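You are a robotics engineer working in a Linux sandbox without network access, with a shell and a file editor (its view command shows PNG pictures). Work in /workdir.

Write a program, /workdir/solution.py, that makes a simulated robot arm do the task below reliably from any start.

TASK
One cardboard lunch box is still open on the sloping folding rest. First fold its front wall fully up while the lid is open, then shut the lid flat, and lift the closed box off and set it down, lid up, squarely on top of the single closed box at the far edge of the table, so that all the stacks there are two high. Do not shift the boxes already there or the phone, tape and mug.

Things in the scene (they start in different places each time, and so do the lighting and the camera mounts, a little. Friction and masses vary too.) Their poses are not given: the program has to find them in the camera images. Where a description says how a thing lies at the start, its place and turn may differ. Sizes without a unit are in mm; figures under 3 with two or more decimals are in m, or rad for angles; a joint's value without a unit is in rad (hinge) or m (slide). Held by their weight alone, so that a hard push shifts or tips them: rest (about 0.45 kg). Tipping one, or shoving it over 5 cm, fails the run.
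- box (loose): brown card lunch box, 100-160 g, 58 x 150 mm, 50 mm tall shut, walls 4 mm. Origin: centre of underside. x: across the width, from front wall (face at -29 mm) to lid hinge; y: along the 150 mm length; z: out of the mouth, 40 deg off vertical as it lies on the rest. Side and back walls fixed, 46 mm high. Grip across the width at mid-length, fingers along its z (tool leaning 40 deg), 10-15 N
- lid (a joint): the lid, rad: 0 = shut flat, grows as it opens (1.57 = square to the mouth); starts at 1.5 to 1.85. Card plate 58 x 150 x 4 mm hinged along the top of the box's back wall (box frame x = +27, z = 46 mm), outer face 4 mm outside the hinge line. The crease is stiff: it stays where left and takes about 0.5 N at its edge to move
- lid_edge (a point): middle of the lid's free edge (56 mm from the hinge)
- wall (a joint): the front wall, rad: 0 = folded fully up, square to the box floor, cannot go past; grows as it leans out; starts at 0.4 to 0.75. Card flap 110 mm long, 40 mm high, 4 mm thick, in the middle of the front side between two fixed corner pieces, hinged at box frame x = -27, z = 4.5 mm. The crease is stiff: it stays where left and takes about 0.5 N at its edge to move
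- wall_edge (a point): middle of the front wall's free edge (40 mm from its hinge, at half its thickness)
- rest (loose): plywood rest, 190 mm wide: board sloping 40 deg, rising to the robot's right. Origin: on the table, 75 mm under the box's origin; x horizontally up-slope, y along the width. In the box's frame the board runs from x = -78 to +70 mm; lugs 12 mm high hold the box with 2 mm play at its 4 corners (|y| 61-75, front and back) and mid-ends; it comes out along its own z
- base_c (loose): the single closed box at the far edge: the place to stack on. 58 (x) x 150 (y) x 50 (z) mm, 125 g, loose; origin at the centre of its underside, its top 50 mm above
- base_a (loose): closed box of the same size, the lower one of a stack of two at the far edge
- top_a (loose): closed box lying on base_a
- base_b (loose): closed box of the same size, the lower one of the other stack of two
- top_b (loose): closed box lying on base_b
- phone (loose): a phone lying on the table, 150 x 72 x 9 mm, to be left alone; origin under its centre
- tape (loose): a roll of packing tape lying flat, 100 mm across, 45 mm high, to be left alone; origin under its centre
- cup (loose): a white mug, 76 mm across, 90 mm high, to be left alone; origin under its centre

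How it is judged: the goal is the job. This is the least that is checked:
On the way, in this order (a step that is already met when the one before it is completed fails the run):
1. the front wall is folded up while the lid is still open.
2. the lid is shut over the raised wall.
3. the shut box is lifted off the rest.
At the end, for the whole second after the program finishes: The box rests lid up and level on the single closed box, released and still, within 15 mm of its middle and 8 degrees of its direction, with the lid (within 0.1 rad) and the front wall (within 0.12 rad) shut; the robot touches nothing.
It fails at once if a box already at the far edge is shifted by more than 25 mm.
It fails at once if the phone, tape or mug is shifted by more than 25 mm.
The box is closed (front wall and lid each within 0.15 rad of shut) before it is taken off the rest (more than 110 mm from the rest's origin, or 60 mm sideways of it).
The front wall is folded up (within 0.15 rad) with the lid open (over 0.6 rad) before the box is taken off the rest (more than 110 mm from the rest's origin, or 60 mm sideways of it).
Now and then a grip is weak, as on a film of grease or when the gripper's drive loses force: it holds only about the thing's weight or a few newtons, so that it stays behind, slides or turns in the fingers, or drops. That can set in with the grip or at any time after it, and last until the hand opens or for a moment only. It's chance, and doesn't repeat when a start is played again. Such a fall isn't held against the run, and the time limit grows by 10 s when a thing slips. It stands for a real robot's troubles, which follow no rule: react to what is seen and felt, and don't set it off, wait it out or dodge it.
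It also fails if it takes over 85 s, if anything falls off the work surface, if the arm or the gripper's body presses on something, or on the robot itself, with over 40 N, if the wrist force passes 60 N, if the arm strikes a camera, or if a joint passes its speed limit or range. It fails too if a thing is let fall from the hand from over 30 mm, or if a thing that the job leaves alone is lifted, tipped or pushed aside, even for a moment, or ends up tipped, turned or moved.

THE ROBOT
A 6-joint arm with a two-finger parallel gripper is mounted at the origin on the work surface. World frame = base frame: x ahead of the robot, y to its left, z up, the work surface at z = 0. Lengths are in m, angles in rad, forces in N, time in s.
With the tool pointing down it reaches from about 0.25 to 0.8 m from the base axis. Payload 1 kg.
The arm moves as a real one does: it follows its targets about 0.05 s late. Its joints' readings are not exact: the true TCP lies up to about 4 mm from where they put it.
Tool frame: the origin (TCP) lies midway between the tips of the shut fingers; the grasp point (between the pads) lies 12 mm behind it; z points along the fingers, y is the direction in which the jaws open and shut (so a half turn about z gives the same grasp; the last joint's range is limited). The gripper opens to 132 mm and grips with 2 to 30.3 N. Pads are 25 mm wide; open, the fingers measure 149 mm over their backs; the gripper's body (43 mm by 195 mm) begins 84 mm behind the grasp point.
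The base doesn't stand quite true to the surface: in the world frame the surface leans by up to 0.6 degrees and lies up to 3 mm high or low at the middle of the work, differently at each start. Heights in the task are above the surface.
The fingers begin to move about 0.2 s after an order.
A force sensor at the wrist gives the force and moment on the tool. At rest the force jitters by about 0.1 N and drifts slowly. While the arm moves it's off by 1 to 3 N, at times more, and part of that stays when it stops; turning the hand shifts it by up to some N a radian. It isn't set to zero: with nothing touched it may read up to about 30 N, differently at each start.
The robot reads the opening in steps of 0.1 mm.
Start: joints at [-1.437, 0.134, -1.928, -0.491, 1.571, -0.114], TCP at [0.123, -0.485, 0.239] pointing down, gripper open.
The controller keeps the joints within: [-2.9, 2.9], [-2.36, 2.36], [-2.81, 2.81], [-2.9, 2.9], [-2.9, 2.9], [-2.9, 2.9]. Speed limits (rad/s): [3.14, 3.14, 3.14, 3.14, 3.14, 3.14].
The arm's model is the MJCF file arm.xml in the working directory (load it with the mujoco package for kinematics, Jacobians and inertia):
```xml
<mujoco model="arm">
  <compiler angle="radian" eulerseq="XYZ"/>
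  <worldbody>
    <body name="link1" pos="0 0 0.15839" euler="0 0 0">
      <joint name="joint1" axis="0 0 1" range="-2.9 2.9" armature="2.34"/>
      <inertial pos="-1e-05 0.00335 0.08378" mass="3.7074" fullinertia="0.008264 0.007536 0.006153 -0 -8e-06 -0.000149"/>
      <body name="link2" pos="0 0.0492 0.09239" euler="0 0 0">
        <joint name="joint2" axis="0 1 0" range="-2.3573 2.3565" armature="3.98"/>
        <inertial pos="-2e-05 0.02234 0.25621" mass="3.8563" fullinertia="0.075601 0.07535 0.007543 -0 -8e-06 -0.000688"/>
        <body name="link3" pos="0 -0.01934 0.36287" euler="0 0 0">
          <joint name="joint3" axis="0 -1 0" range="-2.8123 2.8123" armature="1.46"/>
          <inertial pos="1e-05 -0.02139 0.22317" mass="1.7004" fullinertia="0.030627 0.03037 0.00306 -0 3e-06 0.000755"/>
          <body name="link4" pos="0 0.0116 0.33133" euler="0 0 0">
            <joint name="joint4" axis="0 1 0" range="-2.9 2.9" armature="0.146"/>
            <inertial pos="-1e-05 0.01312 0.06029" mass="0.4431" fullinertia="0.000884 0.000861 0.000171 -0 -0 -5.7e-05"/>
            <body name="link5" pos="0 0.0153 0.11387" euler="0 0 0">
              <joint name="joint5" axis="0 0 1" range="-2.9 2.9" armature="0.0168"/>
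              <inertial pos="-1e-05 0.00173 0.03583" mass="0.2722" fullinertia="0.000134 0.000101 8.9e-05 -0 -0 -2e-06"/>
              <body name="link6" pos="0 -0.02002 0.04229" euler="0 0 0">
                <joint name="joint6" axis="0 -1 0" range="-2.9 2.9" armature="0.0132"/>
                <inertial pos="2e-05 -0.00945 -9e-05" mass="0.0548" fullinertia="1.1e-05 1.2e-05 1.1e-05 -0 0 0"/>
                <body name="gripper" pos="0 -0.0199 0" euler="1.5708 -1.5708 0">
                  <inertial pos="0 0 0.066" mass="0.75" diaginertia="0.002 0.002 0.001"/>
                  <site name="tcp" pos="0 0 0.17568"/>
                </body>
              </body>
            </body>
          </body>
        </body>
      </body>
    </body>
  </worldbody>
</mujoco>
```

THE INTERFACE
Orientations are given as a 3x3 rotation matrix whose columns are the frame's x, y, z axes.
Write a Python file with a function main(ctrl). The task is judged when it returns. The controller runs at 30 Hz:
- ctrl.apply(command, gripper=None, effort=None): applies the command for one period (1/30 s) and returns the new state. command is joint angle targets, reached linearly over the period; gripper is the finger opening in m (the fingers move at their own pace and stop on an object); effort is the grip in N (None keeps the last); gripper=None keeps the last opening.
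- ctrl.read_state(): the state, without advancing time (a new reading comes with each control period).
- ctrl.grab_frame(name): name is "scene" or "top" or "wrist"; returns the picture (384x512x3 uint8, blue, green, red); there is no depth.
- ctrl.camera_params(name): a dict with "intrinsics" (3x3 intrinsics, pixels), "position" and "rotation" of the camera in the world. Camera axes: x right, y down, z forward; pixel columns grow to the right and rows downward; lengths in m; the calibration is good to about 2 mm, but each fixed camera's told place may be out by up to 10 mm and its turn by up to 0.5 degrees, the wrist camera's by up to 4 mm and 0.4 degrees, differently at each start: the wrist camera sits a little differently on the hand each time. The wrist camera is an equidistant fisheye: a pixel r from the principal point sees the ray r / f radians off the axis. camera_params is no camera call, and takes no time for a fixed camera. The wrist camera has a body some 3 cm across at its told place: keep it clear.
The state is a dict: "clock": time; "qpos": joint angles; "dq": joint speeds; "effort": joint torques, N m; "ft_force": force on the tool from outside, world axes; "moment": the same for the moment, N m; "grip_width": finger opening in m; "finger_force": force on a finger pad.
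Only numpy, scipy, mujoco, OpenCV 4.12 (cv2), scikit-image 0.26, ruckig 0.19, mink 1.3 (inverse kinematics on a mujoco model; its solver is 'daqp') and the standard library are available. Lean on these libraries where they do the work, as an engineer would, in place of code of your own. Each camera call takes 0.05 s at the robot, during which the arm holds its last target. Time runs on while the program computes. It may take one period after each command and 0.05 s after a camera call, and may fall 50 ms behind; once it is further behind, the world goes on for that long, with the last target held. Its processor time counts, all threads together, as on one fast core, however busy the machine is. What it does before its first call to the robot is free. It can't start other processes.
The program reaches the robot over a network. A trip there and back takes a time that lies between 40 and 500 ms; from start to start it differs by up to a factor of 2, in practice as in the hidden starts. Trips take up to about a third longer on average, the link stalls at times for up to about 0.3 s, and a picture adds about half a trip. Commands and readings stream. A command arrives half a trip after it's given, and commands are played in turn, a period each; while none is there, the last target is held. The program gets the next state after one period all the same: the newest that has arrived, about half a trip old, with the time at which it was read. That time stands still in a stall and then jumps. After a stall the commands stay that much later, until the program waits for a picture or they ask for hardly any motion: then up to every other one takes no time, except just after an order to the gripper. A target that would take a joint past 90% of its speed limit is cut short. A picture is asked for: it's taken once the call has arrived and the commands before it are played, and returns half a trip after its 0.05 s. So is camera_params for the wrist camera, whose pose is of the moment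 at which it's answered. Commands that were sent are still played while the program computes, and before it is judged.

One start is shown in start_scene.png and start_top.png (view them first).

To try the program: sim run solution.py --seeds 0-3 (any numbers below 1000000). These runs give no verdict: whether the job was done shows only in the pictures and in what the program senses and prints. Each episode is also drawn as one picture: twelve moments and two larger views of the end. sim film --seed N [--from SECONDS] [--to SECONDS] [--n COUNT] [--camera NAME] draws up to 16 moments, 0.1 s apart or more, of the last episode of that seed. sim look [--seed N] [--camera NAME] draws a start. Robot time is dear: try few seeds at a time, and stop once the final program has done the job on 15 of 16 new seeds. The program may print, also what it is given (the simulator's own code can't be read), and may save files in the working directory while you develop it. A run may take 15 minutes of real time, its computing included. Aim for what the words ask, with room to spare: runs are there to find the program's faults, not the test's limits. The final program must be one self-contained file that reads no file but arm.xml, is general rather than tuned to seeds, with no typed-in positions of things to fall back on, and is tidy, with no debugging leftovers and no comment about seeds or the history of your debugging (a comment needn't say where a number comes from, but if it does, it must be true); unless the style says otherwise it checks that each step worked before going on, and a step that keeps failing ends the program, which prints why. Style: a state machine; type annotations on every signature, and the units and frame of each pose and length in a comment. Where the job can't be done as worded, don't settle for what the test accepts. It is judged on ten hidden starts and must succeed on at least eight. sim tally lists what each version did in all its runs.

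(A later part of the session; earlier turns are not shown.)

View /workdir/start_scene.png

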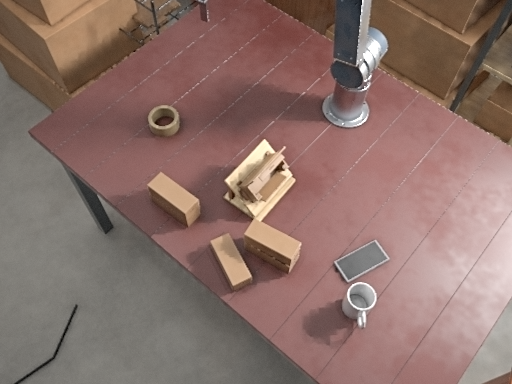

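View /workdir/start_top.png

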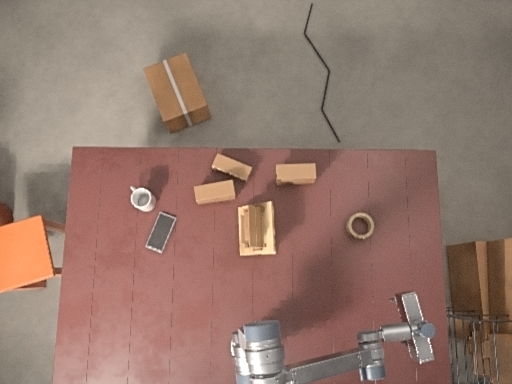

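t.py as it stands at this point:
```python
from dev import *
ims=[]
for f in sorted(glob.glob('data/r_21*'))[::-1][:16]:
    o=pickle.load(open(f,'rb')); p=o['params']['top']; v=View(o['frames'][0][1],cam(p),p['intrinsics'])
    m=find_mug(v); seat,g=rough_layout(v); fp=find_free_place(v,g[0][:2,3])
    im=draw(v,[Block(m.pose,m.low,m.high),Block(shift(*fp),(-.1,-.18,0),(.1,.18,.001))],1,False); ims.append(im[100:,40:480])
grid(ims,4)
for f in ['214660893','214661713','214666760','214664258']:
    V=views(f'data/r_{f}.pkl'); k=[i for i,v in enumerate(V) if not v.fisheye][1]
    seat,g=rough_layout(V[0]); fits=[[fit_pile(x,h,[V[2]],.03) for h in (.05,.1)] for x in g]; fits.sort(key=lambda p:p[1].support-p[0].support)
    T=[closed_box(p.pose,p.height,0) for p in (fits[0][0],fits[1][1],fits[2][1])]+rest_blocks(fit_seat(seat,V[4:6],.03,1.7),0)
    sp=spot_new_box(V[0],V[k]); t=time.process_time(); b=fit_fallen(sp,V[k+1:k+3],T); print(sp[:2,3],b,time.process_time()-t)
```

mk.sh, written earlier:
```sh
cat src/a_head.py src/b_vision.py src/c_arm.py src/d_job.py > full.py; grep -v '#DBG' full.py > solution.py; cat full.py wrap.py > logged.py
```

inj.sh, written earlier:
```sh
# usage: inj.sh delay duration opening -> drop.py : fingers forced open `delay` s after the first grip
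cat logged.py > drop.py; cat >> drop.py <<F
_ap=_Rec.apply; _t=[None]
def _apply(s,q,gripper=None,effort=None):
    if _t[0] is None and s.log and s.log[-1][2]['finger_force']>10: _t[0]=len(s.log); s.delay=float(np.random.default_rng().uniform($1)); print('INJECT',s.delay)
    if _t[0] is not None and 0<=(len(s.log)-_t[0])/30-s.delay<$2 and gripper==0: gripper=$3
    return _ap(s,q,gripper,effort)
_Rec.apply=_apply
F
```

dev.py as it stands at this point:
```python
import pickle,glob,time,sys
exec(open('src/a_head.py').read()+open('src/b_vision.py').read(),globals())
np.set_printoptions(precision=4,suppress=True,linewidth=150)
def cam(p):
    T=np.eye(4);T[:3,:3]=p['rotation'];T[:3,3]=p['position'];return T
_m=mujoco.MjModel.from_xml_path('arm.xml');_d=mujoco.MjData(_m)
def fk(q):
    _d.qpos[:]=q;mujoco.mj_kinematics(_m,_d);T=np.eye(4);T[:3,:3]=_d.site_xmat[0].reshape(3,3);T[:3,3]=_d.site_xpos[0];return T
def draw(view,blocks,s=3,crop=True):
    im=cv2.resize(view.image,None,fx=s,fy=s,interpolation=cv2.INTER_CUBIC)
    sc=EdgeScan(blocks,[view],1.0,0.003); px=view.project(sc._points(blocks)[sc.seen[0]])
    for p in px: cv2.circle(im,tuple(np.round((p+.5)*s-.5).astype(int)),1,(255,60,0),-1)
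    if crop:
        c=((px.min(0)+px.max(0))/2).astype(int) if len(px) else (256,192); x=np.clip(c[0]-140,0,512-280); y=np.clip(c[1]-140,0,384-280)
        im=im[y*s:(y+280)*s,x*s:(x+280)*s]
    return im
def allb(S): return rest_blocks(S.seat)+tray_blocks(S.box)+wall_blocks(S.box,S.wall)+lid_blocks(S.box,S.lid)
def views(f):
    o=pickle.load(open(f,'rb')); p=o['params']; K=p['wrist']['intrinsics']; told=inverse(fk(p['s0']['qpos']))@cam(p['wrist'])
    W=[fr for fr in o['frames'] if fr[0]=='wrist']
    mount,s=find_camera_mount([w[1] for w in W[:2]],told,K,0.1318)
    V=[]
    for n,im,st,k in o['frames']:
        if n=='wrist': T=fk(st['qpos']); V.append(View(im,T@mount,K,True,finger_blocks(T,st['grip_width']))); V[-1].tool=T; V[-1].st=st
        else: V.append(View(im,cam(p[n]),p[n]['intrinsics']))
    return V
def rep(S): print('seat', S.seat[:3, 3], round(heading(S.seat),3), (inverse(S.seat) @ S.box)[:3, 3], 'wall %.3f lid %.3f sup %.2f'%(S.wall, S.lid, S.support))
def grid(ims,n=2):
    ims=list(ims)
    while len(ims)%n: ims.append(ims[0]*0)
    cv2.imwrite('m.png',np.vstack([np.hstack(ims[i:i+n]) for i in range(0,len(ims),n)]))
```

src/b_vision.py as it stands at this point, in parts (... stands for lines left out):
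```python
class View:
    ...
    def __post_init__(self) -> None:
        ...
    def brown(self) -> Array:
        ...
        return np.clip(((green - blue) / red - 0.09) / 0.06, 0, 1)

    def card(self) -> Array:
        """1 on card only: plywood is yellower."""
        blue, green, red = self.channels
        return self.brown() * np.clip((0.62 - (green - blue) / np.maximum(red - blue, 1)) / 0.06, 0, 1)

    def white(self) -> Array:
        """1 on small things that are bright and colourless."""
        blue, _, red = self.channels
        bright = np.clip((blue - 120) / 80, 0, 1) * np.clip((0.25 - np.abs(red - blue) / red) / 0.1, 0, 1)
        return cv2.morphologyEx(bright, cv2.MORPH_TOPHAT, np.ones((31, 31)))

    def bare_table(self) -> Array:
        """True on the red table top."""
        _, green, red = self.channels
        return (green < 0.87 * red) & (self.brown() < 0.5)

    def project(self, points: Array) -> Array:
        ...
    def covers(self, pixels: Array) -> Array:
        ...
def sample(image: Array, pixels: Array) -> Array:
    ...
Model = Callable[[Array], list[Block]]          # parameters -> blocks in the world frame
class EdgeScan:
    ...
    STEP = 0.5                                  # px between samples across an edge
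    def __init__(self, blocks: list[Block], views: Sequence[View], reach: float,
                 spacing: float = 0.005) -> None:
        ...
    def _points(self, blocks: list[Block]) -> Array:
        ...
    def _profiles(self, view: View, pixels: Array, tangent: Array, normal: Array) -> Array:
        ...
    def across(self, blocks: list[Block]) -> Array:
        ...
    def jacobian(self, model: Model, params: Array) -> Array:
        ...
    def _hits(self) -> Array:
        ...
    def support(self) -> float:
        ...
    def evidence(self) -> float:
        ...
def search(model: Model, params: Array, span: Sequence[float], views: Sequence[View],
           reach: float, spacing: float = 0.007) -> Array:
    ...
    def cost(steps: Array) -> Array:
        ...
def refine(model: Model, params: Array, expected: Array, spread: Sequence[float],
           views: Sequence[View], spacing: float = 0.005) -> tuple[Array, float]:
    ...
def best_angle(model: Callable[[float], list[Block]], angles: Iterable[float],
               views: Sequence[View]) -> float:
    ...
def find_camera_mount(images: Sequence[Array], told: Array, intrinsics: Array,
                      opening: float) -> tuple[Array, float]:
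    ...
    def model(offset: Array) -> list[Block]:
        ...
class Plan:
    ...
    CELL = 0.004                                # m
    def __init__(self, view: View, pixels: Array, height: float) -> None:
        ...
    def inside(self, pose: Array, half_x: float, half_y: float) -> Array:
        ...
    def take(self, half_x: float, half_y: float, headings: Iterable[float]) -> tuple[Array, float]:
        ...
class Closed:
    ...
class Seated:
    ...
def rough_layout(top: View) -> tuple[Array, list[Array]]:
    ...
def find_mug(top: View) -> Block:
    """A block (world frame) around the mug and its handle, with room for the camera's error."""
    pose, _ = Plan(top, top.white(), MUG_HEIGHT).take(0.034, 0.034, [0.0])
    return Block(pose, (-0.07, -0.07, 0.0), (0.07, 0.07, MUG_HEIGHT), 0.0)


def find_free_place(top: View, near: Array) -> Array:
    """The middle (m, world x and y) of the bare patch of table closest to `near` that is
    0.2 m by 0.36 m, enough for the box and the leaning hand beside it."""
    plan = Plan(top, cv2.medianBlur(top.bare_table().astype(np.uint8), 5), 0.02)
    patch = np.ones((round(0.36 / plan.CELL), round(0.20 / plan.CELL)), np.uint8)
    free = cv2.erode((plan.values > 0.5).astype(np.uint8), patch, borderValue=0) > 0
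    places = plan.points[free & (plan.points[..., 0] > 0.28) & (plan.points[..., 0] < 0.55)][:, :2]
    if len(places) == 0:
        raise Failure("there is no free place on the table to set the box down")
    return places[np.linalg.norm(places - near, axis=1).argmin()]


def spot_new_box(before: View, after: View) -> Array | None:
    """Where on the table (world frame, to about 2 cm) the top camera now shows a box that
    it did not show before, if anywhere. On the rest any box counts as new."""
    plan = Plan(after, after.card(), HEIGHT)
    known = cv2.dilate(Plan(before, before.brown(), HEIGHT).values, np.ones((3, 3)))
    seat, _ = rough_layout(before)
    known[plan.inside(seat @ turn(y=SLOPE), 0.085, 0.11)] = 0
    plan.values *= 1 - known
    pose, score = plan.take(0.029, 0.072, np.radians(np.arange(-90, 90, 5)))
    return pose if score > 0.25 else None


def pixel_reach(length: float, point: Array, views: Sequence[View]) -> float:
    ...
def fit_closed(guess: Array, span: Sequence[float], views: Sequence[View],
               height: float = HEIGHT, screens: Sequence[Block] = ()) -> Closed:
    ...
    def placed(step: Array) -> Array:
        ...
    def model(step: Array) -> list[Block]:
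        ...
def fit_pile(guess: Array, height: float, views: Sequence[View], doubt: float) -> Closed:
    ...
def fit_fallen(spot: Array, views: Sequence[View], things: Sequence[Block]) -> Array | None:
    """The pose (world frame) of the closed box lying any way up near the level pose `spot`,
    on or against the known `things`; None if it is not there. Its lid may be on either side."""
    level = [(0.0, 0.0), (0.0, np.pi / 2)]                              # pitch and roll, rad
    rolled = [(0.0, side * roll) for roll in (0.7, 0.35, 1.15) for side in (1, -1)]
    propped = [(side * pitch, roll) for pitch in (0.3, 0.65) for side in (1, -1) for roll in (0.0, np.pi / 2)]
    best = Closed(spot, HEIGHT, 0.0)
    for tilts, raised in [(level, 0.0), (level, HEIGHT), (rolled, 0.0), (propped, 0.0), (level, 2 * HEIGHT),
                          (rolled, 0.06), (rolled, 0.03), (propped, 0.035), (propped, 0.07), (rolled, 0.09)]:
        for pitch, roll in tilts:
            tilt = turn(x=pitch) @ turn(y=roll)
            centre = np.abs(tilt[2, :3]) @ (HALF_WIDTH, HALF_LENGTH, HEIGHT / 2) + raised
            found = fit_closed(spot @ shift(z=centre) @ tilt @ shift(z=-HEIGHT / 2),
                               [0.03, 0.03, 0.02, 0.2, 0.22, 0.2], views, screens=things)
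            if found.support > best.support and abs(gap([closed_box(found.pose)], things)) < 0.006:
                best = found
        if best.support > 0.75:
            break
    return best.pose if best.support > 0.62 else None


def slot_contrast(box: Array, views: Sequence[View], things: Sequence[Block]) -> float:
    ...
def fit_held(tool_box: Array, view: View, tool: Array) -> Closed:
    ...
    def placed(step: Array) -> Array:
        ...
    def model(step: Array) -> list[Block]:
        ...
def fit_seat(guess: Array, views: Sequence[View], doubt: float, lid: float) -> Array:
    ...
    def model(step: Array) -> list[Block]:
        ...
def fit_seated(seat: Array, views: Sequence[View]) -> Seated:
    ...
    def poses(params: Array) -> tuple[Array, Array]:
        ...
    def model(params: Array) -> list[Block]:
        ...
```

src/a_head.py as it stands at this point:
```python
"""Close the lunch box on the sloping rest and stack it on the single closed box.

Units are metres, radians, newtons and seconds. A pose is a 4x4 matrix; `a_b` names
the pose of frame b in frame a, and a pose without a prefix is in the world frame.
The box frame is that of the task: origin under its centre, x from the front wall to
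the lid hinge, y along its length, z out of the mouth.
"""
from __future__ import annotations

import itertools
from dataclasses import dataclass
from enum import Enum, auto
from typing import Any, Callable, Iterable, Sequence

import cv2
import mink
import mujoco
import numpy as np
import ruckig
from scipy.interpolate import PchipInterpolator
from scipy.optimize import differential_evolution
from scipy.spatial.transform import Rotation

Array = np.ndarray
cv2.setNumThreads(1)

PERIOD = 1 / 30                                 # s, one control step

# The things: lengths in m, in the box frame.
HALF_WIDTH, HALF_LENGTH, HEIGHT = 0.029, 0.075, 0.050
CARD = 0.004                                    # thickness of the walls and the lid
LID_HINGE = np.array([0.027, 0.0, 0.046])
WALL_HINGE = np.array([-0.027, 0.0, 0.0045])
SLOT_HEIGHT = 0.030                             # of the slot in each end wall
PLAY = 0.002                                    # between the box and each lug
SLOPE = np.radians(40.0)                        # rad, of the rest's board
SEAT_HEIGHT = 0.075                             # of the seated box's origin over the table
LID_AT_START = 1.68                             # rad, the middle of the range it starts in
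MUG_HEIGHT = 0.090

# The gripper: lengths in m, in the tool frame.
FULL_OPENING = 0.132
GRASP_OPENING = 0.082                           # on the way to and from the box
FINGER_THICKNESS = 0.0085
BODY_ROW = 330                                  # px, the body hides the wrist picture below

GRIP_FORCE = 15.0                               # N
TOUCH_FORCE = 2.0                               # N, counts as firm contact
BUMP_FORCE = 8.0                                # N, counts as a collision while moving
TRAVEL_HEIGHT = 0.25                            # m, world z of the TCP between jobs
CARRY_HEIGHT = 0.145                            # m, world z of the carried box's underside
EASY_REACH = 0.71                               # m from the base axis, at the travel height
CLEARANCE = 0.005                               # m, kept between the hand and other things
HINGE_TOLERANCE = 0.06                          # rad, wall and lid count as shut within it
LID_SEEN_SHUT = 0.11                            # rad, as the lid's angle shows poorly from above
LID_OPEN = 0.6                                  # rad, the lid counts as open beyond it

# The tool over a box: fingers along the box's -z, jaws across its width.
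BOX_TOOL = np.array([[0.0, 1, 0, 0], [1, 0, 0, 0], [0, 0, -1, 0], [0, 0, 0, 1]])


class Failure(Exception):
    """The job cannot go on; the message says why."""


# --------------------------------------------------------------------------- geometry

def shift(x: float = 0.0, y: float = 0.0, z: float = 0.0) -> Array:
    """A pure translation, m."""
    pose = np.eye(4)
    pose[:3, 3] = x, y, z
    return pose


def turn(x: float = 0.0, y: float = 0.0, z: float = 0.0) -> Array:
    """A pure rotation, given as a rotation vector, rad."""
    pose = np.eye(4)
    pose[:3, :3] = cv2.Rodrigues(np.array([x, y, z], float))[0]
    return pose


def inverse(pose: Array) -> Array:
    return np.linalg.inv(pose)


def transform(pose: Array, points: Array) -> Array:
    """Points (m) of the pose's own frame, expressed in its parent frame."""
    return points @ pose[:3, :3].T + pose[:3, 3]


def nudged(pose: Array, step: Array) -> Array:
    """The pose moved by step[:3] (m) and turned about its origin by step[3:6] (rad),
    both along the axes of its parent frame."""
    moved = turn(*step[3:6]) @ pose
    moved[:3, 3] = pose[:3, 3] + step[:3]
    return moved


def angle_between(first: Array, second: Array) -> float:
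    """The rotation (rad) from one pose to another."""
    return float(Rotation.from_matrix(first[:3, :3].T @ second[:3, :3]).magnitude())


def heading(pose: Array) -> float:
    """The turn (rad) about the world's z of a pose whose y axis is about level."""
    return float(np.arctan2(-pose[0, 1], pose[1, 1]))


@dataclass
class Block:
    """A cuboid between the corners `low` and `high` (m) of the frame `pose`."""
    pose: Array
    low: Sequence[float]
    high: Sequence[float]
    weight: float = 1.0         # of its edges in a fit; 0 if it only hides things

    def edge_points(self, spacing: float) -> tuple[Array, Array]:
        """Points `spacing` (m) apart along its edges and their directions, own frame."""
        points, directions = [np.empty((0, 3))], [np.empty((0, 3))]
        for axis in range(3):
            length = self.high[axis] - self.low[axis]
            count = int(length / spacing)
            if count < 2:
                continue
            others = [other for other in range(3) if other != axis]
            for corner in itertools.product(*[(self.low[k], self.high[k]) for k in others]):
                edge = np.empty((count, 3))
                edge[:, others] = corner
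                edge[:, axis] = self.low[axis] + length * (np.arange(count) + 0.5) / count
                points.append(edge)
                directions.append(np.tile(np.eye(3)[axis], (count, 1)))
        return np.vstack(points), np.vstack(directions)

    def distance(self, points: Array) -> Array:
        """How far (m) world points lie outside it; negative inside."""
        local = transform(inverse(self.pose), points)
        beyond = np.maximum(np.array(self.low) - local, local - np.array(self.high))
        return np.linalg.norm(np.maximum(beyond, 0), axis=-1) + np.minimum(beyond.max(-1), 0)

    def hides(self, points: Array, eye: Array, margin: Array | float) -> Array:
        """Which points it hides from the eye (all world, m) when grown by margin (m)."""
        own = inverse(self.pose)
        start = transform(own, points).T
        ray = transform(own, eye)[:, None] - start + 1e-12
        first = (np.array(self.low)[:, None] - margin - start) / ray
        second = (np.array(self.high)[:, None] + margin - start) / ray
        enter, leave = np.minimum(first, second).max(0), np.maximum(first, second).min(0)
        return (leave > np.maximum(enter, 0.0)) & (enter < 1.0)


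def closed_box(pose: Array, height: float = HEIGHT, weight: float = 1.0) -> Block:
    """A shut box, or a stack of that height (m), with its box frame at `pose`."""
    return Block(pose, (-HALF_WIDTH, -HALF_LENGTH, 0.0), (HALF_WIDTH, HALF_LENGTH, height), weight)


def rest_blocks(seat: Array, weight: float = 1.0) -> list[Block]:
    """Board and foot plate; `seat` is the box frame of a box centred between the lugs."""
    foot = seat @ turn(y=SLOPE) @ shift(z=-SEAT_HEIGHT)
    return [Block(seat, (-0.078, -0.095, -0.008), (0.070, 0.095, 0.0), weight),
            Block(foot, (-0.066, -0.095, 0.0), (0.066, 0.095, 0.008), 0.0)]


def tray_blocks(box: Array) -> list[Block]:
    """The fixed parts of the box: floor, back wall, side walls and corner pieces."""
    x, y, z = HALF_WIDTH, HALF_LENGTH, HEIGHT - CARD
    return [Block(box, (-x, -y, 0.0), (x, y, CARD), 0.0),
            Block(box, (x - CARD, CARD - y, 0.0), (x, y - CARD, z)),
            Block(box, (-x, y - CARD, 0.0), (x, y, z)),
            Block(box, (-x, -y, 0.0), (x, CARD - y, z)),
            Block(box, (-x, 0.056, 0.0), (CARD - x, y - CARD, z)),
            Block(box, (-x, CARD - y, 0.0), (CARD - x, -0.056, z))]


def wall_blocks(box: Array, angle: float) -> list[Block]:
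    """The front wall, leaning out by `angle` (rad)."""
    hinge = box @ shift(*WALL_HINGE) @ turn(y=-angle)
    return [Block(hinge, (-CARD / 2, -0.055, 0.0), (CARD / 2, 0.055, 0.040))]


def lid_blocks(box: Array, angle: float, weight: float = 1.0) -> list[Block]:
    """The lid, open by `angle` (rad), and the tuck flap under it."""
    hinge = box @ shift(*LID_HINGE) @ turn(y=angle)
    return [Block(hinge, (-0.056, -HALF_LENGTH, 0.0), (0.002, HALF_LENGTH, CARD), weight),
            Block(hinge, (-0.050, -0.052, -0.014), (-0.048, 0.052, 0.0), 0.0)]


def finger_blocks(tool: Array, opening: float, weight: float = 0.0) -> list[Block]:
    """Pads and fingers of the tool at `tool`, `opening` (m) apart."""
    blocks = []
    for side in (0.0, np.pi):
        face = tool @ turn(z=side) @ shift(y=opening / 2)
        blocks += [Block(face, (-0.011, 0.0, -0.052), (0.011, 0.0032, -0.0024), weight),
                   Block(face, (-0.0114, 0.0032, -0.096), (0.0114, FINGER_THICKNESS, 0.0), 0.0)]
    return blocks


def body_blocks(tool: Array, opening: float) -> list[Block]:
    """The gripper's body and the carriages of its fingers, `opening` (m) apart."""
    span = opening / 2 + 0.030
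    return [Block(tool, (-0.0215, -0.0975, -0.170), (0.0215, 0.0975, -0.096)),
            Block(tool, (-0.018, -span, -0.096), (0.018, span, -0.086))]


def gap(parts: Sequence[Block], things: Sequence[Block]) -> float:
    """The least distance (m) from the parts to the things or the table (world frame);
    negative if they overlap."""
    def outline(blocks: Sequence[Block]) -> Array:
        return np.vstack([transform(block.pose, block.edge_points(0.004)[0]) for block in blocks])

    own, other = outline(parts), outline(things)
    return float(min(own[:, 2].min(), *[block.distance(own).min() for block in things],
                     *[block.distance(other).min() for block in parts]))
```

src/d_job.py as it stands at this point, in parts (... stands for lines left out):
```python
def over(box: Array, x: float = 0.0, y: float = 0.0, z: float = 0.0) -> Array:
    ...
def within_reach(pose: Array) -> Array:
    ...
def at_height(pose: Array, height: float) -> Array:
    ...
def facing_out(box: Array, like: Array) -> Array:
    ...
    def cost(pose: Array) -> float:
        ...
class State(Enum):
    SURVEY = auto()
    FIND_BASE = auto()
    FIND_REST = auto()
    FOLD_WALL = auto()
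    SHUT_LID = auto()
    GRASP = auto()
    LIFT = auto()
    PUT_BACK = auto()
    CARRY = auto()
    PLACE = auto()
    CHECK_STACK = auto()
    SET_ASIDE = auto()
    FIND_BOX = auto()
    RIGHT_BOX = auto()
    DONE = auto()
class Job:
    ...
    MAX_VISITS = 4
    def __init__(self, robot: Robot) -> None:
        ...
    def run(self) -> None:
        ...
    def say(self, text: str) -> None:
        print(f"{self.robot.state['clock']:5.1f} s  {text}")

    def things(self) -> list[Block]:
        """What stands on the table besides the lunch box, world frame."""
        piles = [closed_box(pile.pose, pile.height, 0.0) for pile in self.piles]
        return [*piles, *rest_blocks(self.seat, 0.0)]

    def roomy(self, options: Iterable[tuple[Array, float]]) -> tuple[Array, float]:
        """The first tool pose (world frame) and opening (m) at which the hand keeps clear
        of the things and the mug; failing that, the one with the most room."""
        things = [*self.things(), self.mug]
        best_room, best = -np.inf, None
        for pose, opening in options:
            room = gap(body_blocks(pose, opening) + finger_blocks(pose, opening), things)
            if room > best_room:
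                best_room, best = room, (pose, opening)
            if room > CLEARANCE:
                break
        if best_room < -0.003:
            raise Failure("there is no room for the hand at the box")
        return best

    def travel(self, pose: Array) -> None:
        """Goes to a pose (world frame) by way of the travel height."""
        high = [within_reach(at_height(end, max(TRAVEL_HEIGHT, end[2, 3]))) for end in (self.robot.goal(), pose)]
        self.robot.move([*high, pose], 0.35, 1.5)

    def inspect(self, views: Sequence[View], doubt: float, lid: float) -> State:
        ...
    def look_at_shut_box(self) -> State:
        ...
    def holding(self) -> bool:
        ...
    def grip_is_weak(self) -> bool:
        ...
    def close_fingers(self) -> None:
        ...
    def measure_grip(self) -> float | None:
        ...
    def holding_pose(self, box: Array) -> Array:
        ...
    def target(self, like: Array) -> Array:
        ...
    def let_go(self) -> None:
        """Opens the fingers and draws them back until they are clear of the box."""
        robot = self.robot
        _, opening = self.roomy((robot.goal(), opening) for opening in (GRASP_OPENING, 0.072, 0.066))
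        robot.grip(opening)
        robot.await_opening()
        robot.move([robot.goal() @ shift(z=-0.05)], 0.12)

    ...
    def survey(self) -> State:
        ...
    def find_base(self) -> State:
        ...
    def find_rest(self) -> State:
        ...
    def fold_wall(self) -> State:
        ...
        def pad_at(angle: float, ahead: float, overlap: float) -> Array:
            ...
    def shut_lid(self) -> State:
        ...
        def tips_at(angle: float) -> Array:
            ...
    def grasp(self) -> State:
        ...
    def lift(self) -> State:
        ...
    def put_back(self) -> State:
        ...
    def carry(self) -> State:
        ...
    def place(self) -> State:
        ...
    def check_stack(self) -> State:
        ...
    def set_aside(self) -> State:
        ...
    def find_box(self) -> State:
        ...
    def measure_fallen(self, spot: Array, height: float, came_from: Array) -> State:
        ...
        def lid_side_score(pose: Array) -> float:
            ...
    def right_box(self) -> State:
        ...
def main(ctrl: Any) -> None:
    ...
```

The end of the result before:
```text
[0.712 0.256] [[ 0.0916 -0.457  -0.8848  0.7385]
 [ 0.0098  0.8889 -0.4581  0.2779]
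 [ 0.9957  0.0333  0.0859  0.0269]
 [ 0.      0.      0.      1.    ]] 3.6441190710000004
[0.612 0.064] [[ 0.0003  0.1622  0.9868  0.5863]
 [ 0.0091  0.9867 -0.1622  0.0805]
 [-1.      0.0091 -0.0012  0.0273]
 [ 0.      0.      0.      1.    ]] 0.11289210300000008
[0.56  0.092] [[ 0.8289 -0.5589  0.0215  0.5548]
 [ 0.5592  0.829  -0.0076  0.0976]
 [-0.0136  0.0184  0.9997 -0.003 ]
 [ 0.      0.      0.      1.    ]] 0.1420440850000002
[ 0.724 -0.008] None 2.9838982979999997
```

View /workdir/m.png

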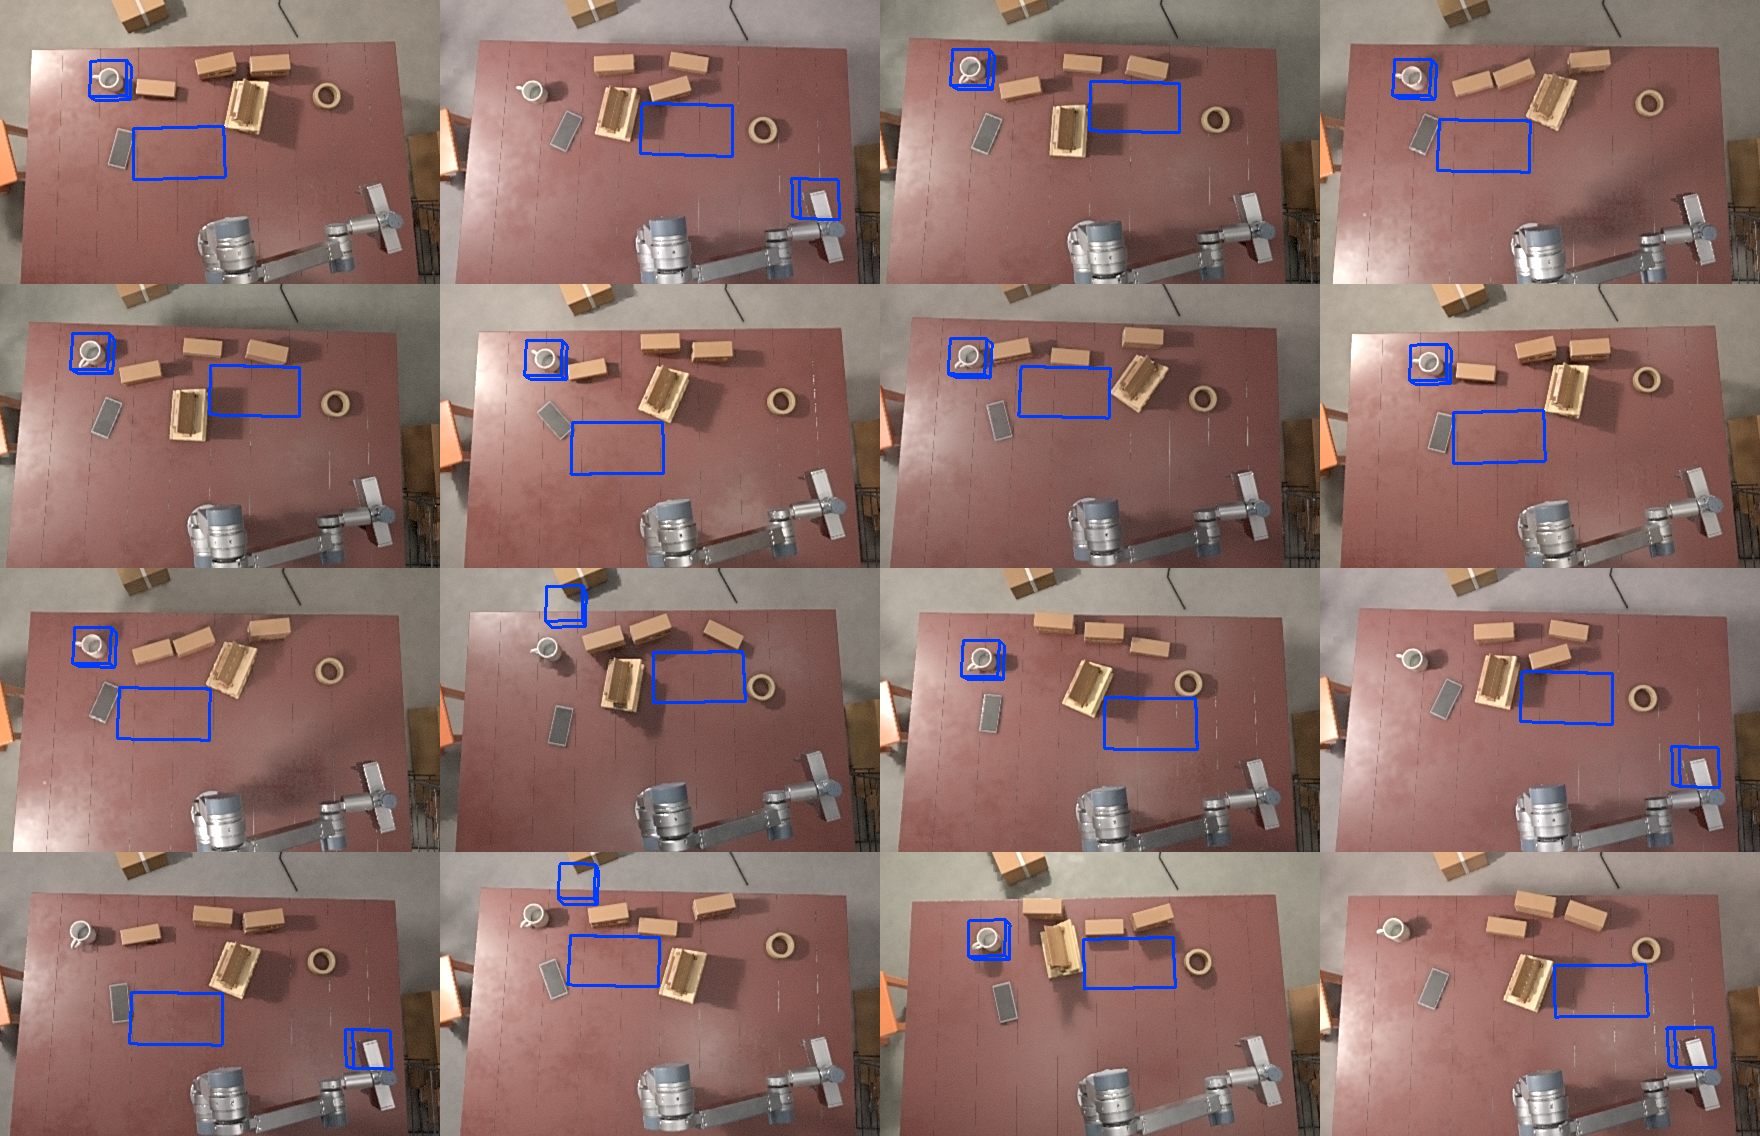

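```bash
cd /workdir; python - <<'E'
def sub(s,a,b):
    assert a in s,a
    return s.replace(a,b)
s=open('src/b_vision.py').read()
a=s.index("    def white(self)"); b=s.index("    def bare_table")
s=s[:a]+s[b:]
s=sub(s,'''    pose, _ = Plan(top, top.white(), MUG_HEIGHT).take(0.034, 0.034, [0.0])
''','''    coloured = top.bare_table() | (top.brown() >= 0.5)
    grey_on_table = binary_fill_holes(coloured) & ~coloured
    pose, _ = Plan(top, grey_on_table * top.channels[0] / 255, MUG_HEIGHT).take(0.034, 0.034, [0.0])
''')
s=s.replace("0.2 m by 0.36 m","0.24 m by 0.40 m").replace("round(0.36 / plan.CELL), round(0.20 / plan.CELL)","round(0.40 / plan.CELL), round(0.24 / plan.CELL)")
s=sub(s,'''    plan.values *= 1 - known
    pose, score = plan.take(0.029, 0.072, np.radians(np.arange(-90, 90, 5)))
    return pose if score > 0.25 else None''','''    plan.values *= 1 - 0.7 * known              # part of it may lie over another box
    pose, score = plan.take(0.031, 0.075, np.radians(np.arange(-90, 90, 5)))
    return pose if score > 0.36 else None''')
s=sub(s,'''            found = fit_closed(spot @ shift(z=centre) @ tilt @ shift(z=-HEIGHT / 2),
                               [0.03, 0.03, 0.02, 0.2, 0.22, 0.2], views, screens=things)
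''','''            guess = spot @ shift(z=centre) @ tilt @ shift(z=-HEIGHT / 2)
            if tilts is level:
                span = np.abs(np.kron(np.eye(2), tilt[:3, :3].T)) @ (0.03, 0.035, 0.006, 0, 0, 0.25)
            else:
                span = (0.03, 0.04, 0.02, 0.2, 0.22, 0.25)
            found = fit_closed(guess, np.round(span, 6), views, screens=things)
''')
open('src/b_vision.py','w').write(s)
s=open('src/a_head.py').read()
s=sub(s,"from scipy.optimize","from scipy.ndimage import binary_fill_holes\nfrom scipy.optimize")
open('src/a_head.py','w').write(s)
E
sh mk.sh; python t.py
```

View /workdir/m.png

```text
[0.716 0.256] [[-0.0006 -0.4511  0.8925  0.6965]
 [ 0.0004  0.8925  0.4511  0.2559]
 [-1.      0.0006 -0.0004  0.0281]
 [ 0.      0.      0.      1.    ]] 0.0686093759999995
[0.612 0.068] [[-0.0002  0.162   0.9868  0.5863]
 [ 0.0002  0.9868 -0.162   0.0804]
 [-1.      0.0002 -0.0002  0.0275]
 [ 0.      0.      0.      1.    ]] 0.0687072759999996
[0.56  0.092] [[ 0.8297 -0.5581  0.0008  0.5557]
 [ 0.5581  0.8297  0.0002  0.097 ]
 [-0.0008  0.0003  1.     -0.0018]
 [ 0.      0.      0.      1.    ]] 0.06775483600000065
[ 0.72  -0.012] [[ 0.9838  0.0981  0.1503  0.7069]
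 [-0.1715  0.7602  0.6267 -0.0209]
 [-0.0528 -0.6423  0.7646  0.0464]
 [ 0.      0.      0.      1.    ]] 3.6571100750000003
```

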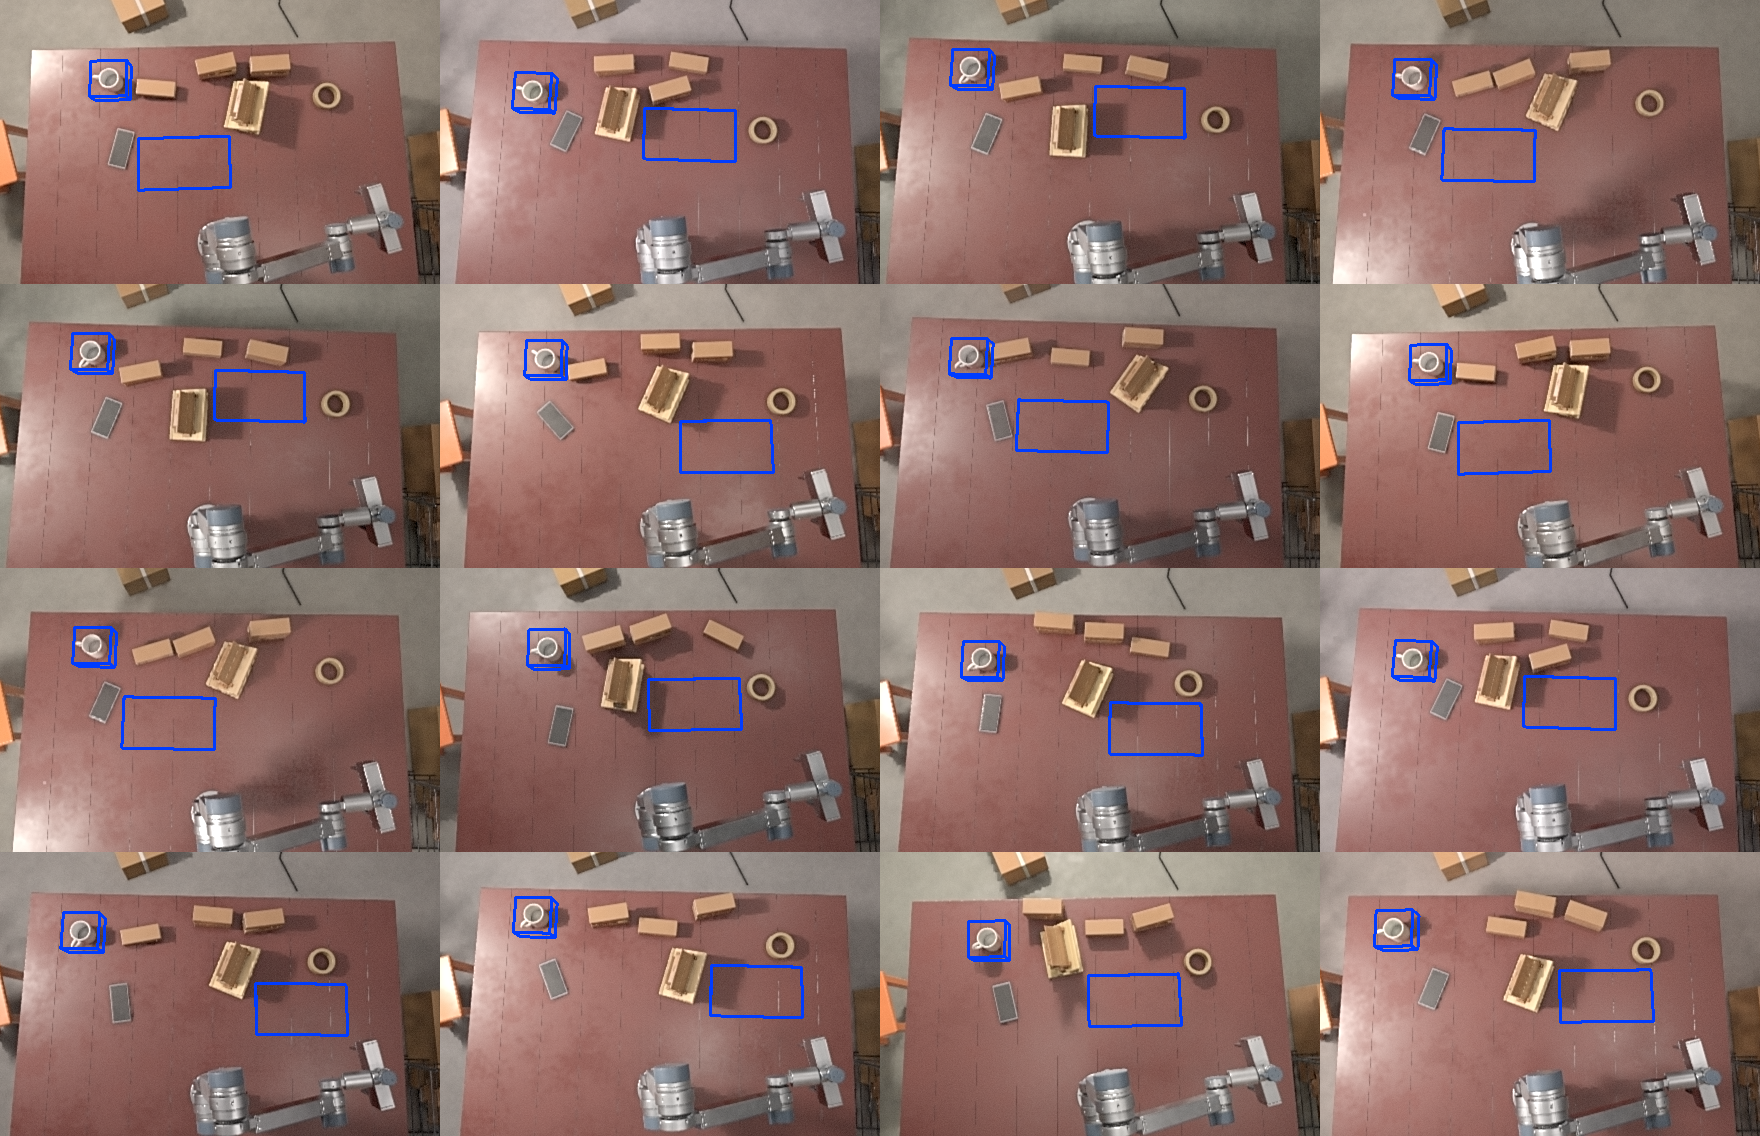

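```bash
cd /workdir; python - <<'E'
def sub(s,a,b):
    assert a in s,a
    return s.replace(a,b)
s=open('src/d_job.py').read()
a=s.index("    def roomy("); b=s.index("    def travel(")
s=s[:a]+'''    def room(self, pose: Array, opening: float) -> float:
        """How far (m) the hand at `pose` (world frame) and `opening` (m) is from other things."""
        return gap(body_blocks(pose, opening) + finger_blocks(pose, opening), [*self.things(), self.mug])

    def roomy(self, options: Iterable[tuple[Array, float]]) -> tuple[Array, float]:
        """The first tool pose (world frame) and opening (m) at which the hand keeps clear
        of other things; failing that, the one with the most room."""
        tried = []
        for option in options:
            tried.append((self.room(*option), option))
            if tried[-1][0] > CLEARANCE:
                break
        room, best = max(tried, key=lambda entry: entry[0])
        if room < -0.003:
            raise Failure("there is no room for the hand at the box")
        return best

'''+s[b:]
s=sub(s,'''        _, opening = self.roomy((robot.goal(), opening) for opening in (GRASP_OPENING, 0.072, 0.066))
        robot.grip(opening)
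''','''        robot.grip(next((opening for opening in (GRASP_OPENING, 0.072)
                         if self.room(robot.goal(), opening) > CLEARANCE), 0.066))
''')
open('src/d_job.py','w').write(s)
E
sh mk.sh; sh inj.sh 2.6,3.8 0.8 0.064; sim run drop.py --seeds 12-15 | grep -v -E "SURVEY|FIND_BASE|FIND_REST|drawn|printed|^        0|FOLD|SHUT"
```

```text
seed 12: ran (74.24 s, 2.1 s of it while the program computed)
  peaks (forces smoothed over 0.04 s; joint_speed as a share of its limit): {'wrist_N': 12.27, 'joint_speed': 0.63}
    [[0.82, 0.57], [0.58, 0.7], [0.62, 0.8]] [0.628 0.408]
      8.3 s  lid at 1.62 rad, wall at 0.46 rad
     14.7 s  lid at 1.63 rad, wall at -0.01 rad
     20.1 s  the lid is firm at 0.04 rad
     21.8 s  lid at 0.05 rad
     21.8 s  GRASP
       grasp 0.082 [-0.     0.     0.016]
    INJECT 3.7593146570084555
       held 0.7515614393510317 [0.0014 0.0005 0.0143] -0.010310279561303448
     24.7 s  gripped 57.8 mm with 15.0 N
     24.7 s  LIFT
       held 0.7906603260586659 [0.0017 0.0005 0.0142] -0.00810459032061544
     26.1 s  CARRY
     28.8 s  PLACE
       held 0.6524659908835345 [0.0068 0.     0.0466] -0.15900952412795855
     29.3 s  the box moved 44 mm in the hand
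     33.7 s  CHECK_STACK
     34.8 s  the box is not seen on the base
     34.8 s  FIND_BOX
       fallen [ 0.524 -0.084] [ 0.5411 -0.0757  0.0296] [-0.8734 -0.487  -0.0013] [(9.154522895812988, np.float64(9.45064999613995)), (0.9351338744163513, np.float64(0.639006774089391))]
     41.1 s  RIGHT_BOX
       fallen [ 0.44  -0.158] [ 0.4398 -0.1675  0.001 ] [0.0002 0.0002 1.    ] [(1.3157552480697632, np.float64(4.615755133543473)), (2.2247934341430664, np.float64(-1.0752064513306439))]
     54.5 s  GRASP
       grasp 0.082 [-0.    -0.     0.016]
       held 0.8237315973436291 [0.0002 0.0003 0.0169] -0.0010699293319413566
     57.8 s  gripped 57.8 mm with 15.0 N
     57.8 s  LIFT
       held 0.8419961761683226 [0.0015 0.0003 0.017 ] -0.0023883555159361
     59.1 s  CARRY
     61.6 s  PLACE
       held 0.8185805991985077 [0.0012 0.0002 0.0166] -0.000617580327801887
     66.1 s  CHECK_STACK
     67.4 s  the box is 0.7 mm and 0.1 degrees off the base
     72.7 s  done: the closed box lies on the single box
    data/r_214917564.pkl
seed 13: ran (52.4 s, 5.88 s of it while the program computed)
  peaks (forces smoothed over 0.04 s; joint_speed as a share of its limit): {'wrist_N': 7.69, 'joint_speed': 0.64}
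    [[0.64, 0.53], [0.65, 0.77], [0.52, 0.66]] [0.596 0.432]
      8.8 s  lid at 1.66 rad, wall at 0.74 rad
     15.7 s  lid at 1.69 rad, wall at -0.03 rad
     21.2 s  the lid is firm at 0.03 rad
     23.1 s  lid at 0.05 rad
     23.1 s  GRASP
       grasp 0.082 [0.    0.    0.016]
    INJECT 3.6951573993474636
       held 0.7767615914344788 [0.0002 0.0003 0.0139] -0.019445708490694873
     26.0 s  gripped 57.8 mm with 15.0 N
     26.0 s  LIFT
       held 0.7409919885837514 [0.0005 0.0003 0.0139] -0.026141847134528034
     27.4 s  CARRY
     30.2 s  PLACE
       held 0.5145549322079335 [0.0167 0.0001 0.037 ] -0.28270101912404366
     30.6 s  SET_ASIDE
     40.3 s  FIND_BOX
    Giving up: the box has left the hand and cannot be found
    data/r_214906475.pkl
seed 14: ran (74.09 s, 2.23 s of it while the program computed)
  peaks (forces smoothed over 0.04 s; joint_speed as a share of its limit): {'wrist_N': 27.65, 'joint_speed': 0.64}
    [[0.88, 0.44], [0.55, 0.69], [0.52, 0.72]] [0.58  0.456]
      8.2 s  lid at 1.57 rad, wall at 0.46 rad
     14.5 s  lid at 1.58 rad, wall at -0.02 rad
     19.7 s  the lid is firm at 0.04 rad
     21.4 s  lid at 0.11 rad
     21.4 s  GRASP
       grasp 0.082 [-0.    -0.     0.016]
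    INJECT 3.2564689956144193
       held 0.7122344903361338 [0.0158 0.0004 0.0135] 0.0002181752937997983
     24.1 s  gripped 57.8 mm with 15.0 N
     24.1 s  LIFT
       held 0.7481746680031602 [0.0144 0.0004 0.0138] -0.02597858852805536
     25.4 s  CARRY
     28.2 s  PLACE
       held 0.6082358027210916 [-0.031   0.0001  0.0226] 0.5709458380443388
     28.6 s  the box moved 69 mm in the hand
     32.4 s  CHECK_STACK
     33.8 s  the box is not seen on the base
     33.8 s  FIND_BOX
       fallen [0.588 0.048] [0.5703 0.0489 0.0267] [ 0.993  -0.1184  0.0017] [(1.4757331609725952, np.float64(1.1807716524276803)), (11.201532363891602, np.float64(11.496493872436517))]
     40.3 s  RIGHT_BOX
       fallen [0.476 0.25 ] [ 0.4781  0.2567 -0.0024] [-0.0008  0.0016  1.    ] [(1.7693710327148438, np.float64(4.469366441903665)), (0.9386006593704224, np.float64(-1.7613947498183984))]
     54.9 s  GRASP
       grasp 0.082 [ 0.    -0.     0.016]
       held 0.8146191130402267 [0.0001 0.0005 0.0161] -0.008191643263868877
     58.1 s  gripped 57.8 mm with 15.0 N
     58.1 s  LIFT
       held 0.8130135641944024 [0.0002 0.0005 0.0161] -0.00891926591517607
     59.4 s  CARRY
     62.1 s  PLACE
       held 0.6830012021205758 [0.0001 0.0006 0.0165] -0.01330578307418517
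     66.6 s  CHECK_STACK
     67.8 s  the box is 1.0 mm and 0.1 degrees off the base
     72.7 s  done: the closed box lies on the single box
    data/r_214920498.pkl
seed 15: ran (34.73 s, 1.65 s of it while the program computed)
  peaks (forces smoothed over 0.04 s; joint_speed as a share of its limit): {'wrist_N': 3.17, 'joint_speed': 0.63}
    [[0.87, 0.59], [0.52, 0.67], [0.59, 0.75]] [0.608 0.436]
      9.5 s  lid at 1.65 rad, wall at 0.83 rad
     16.6 s  lid at 1.66 rad, wall at 0.09 rad
     22.1 s  lid at 1.67 rad, wall at 0.09 rad
     27.7 s  lid at 1.66 rad, wall at 0.10 rad
     33.2 s  lid at 1.66 rad, wall at 0.10 rad
    data/r_214896090.pkl
4 run
```

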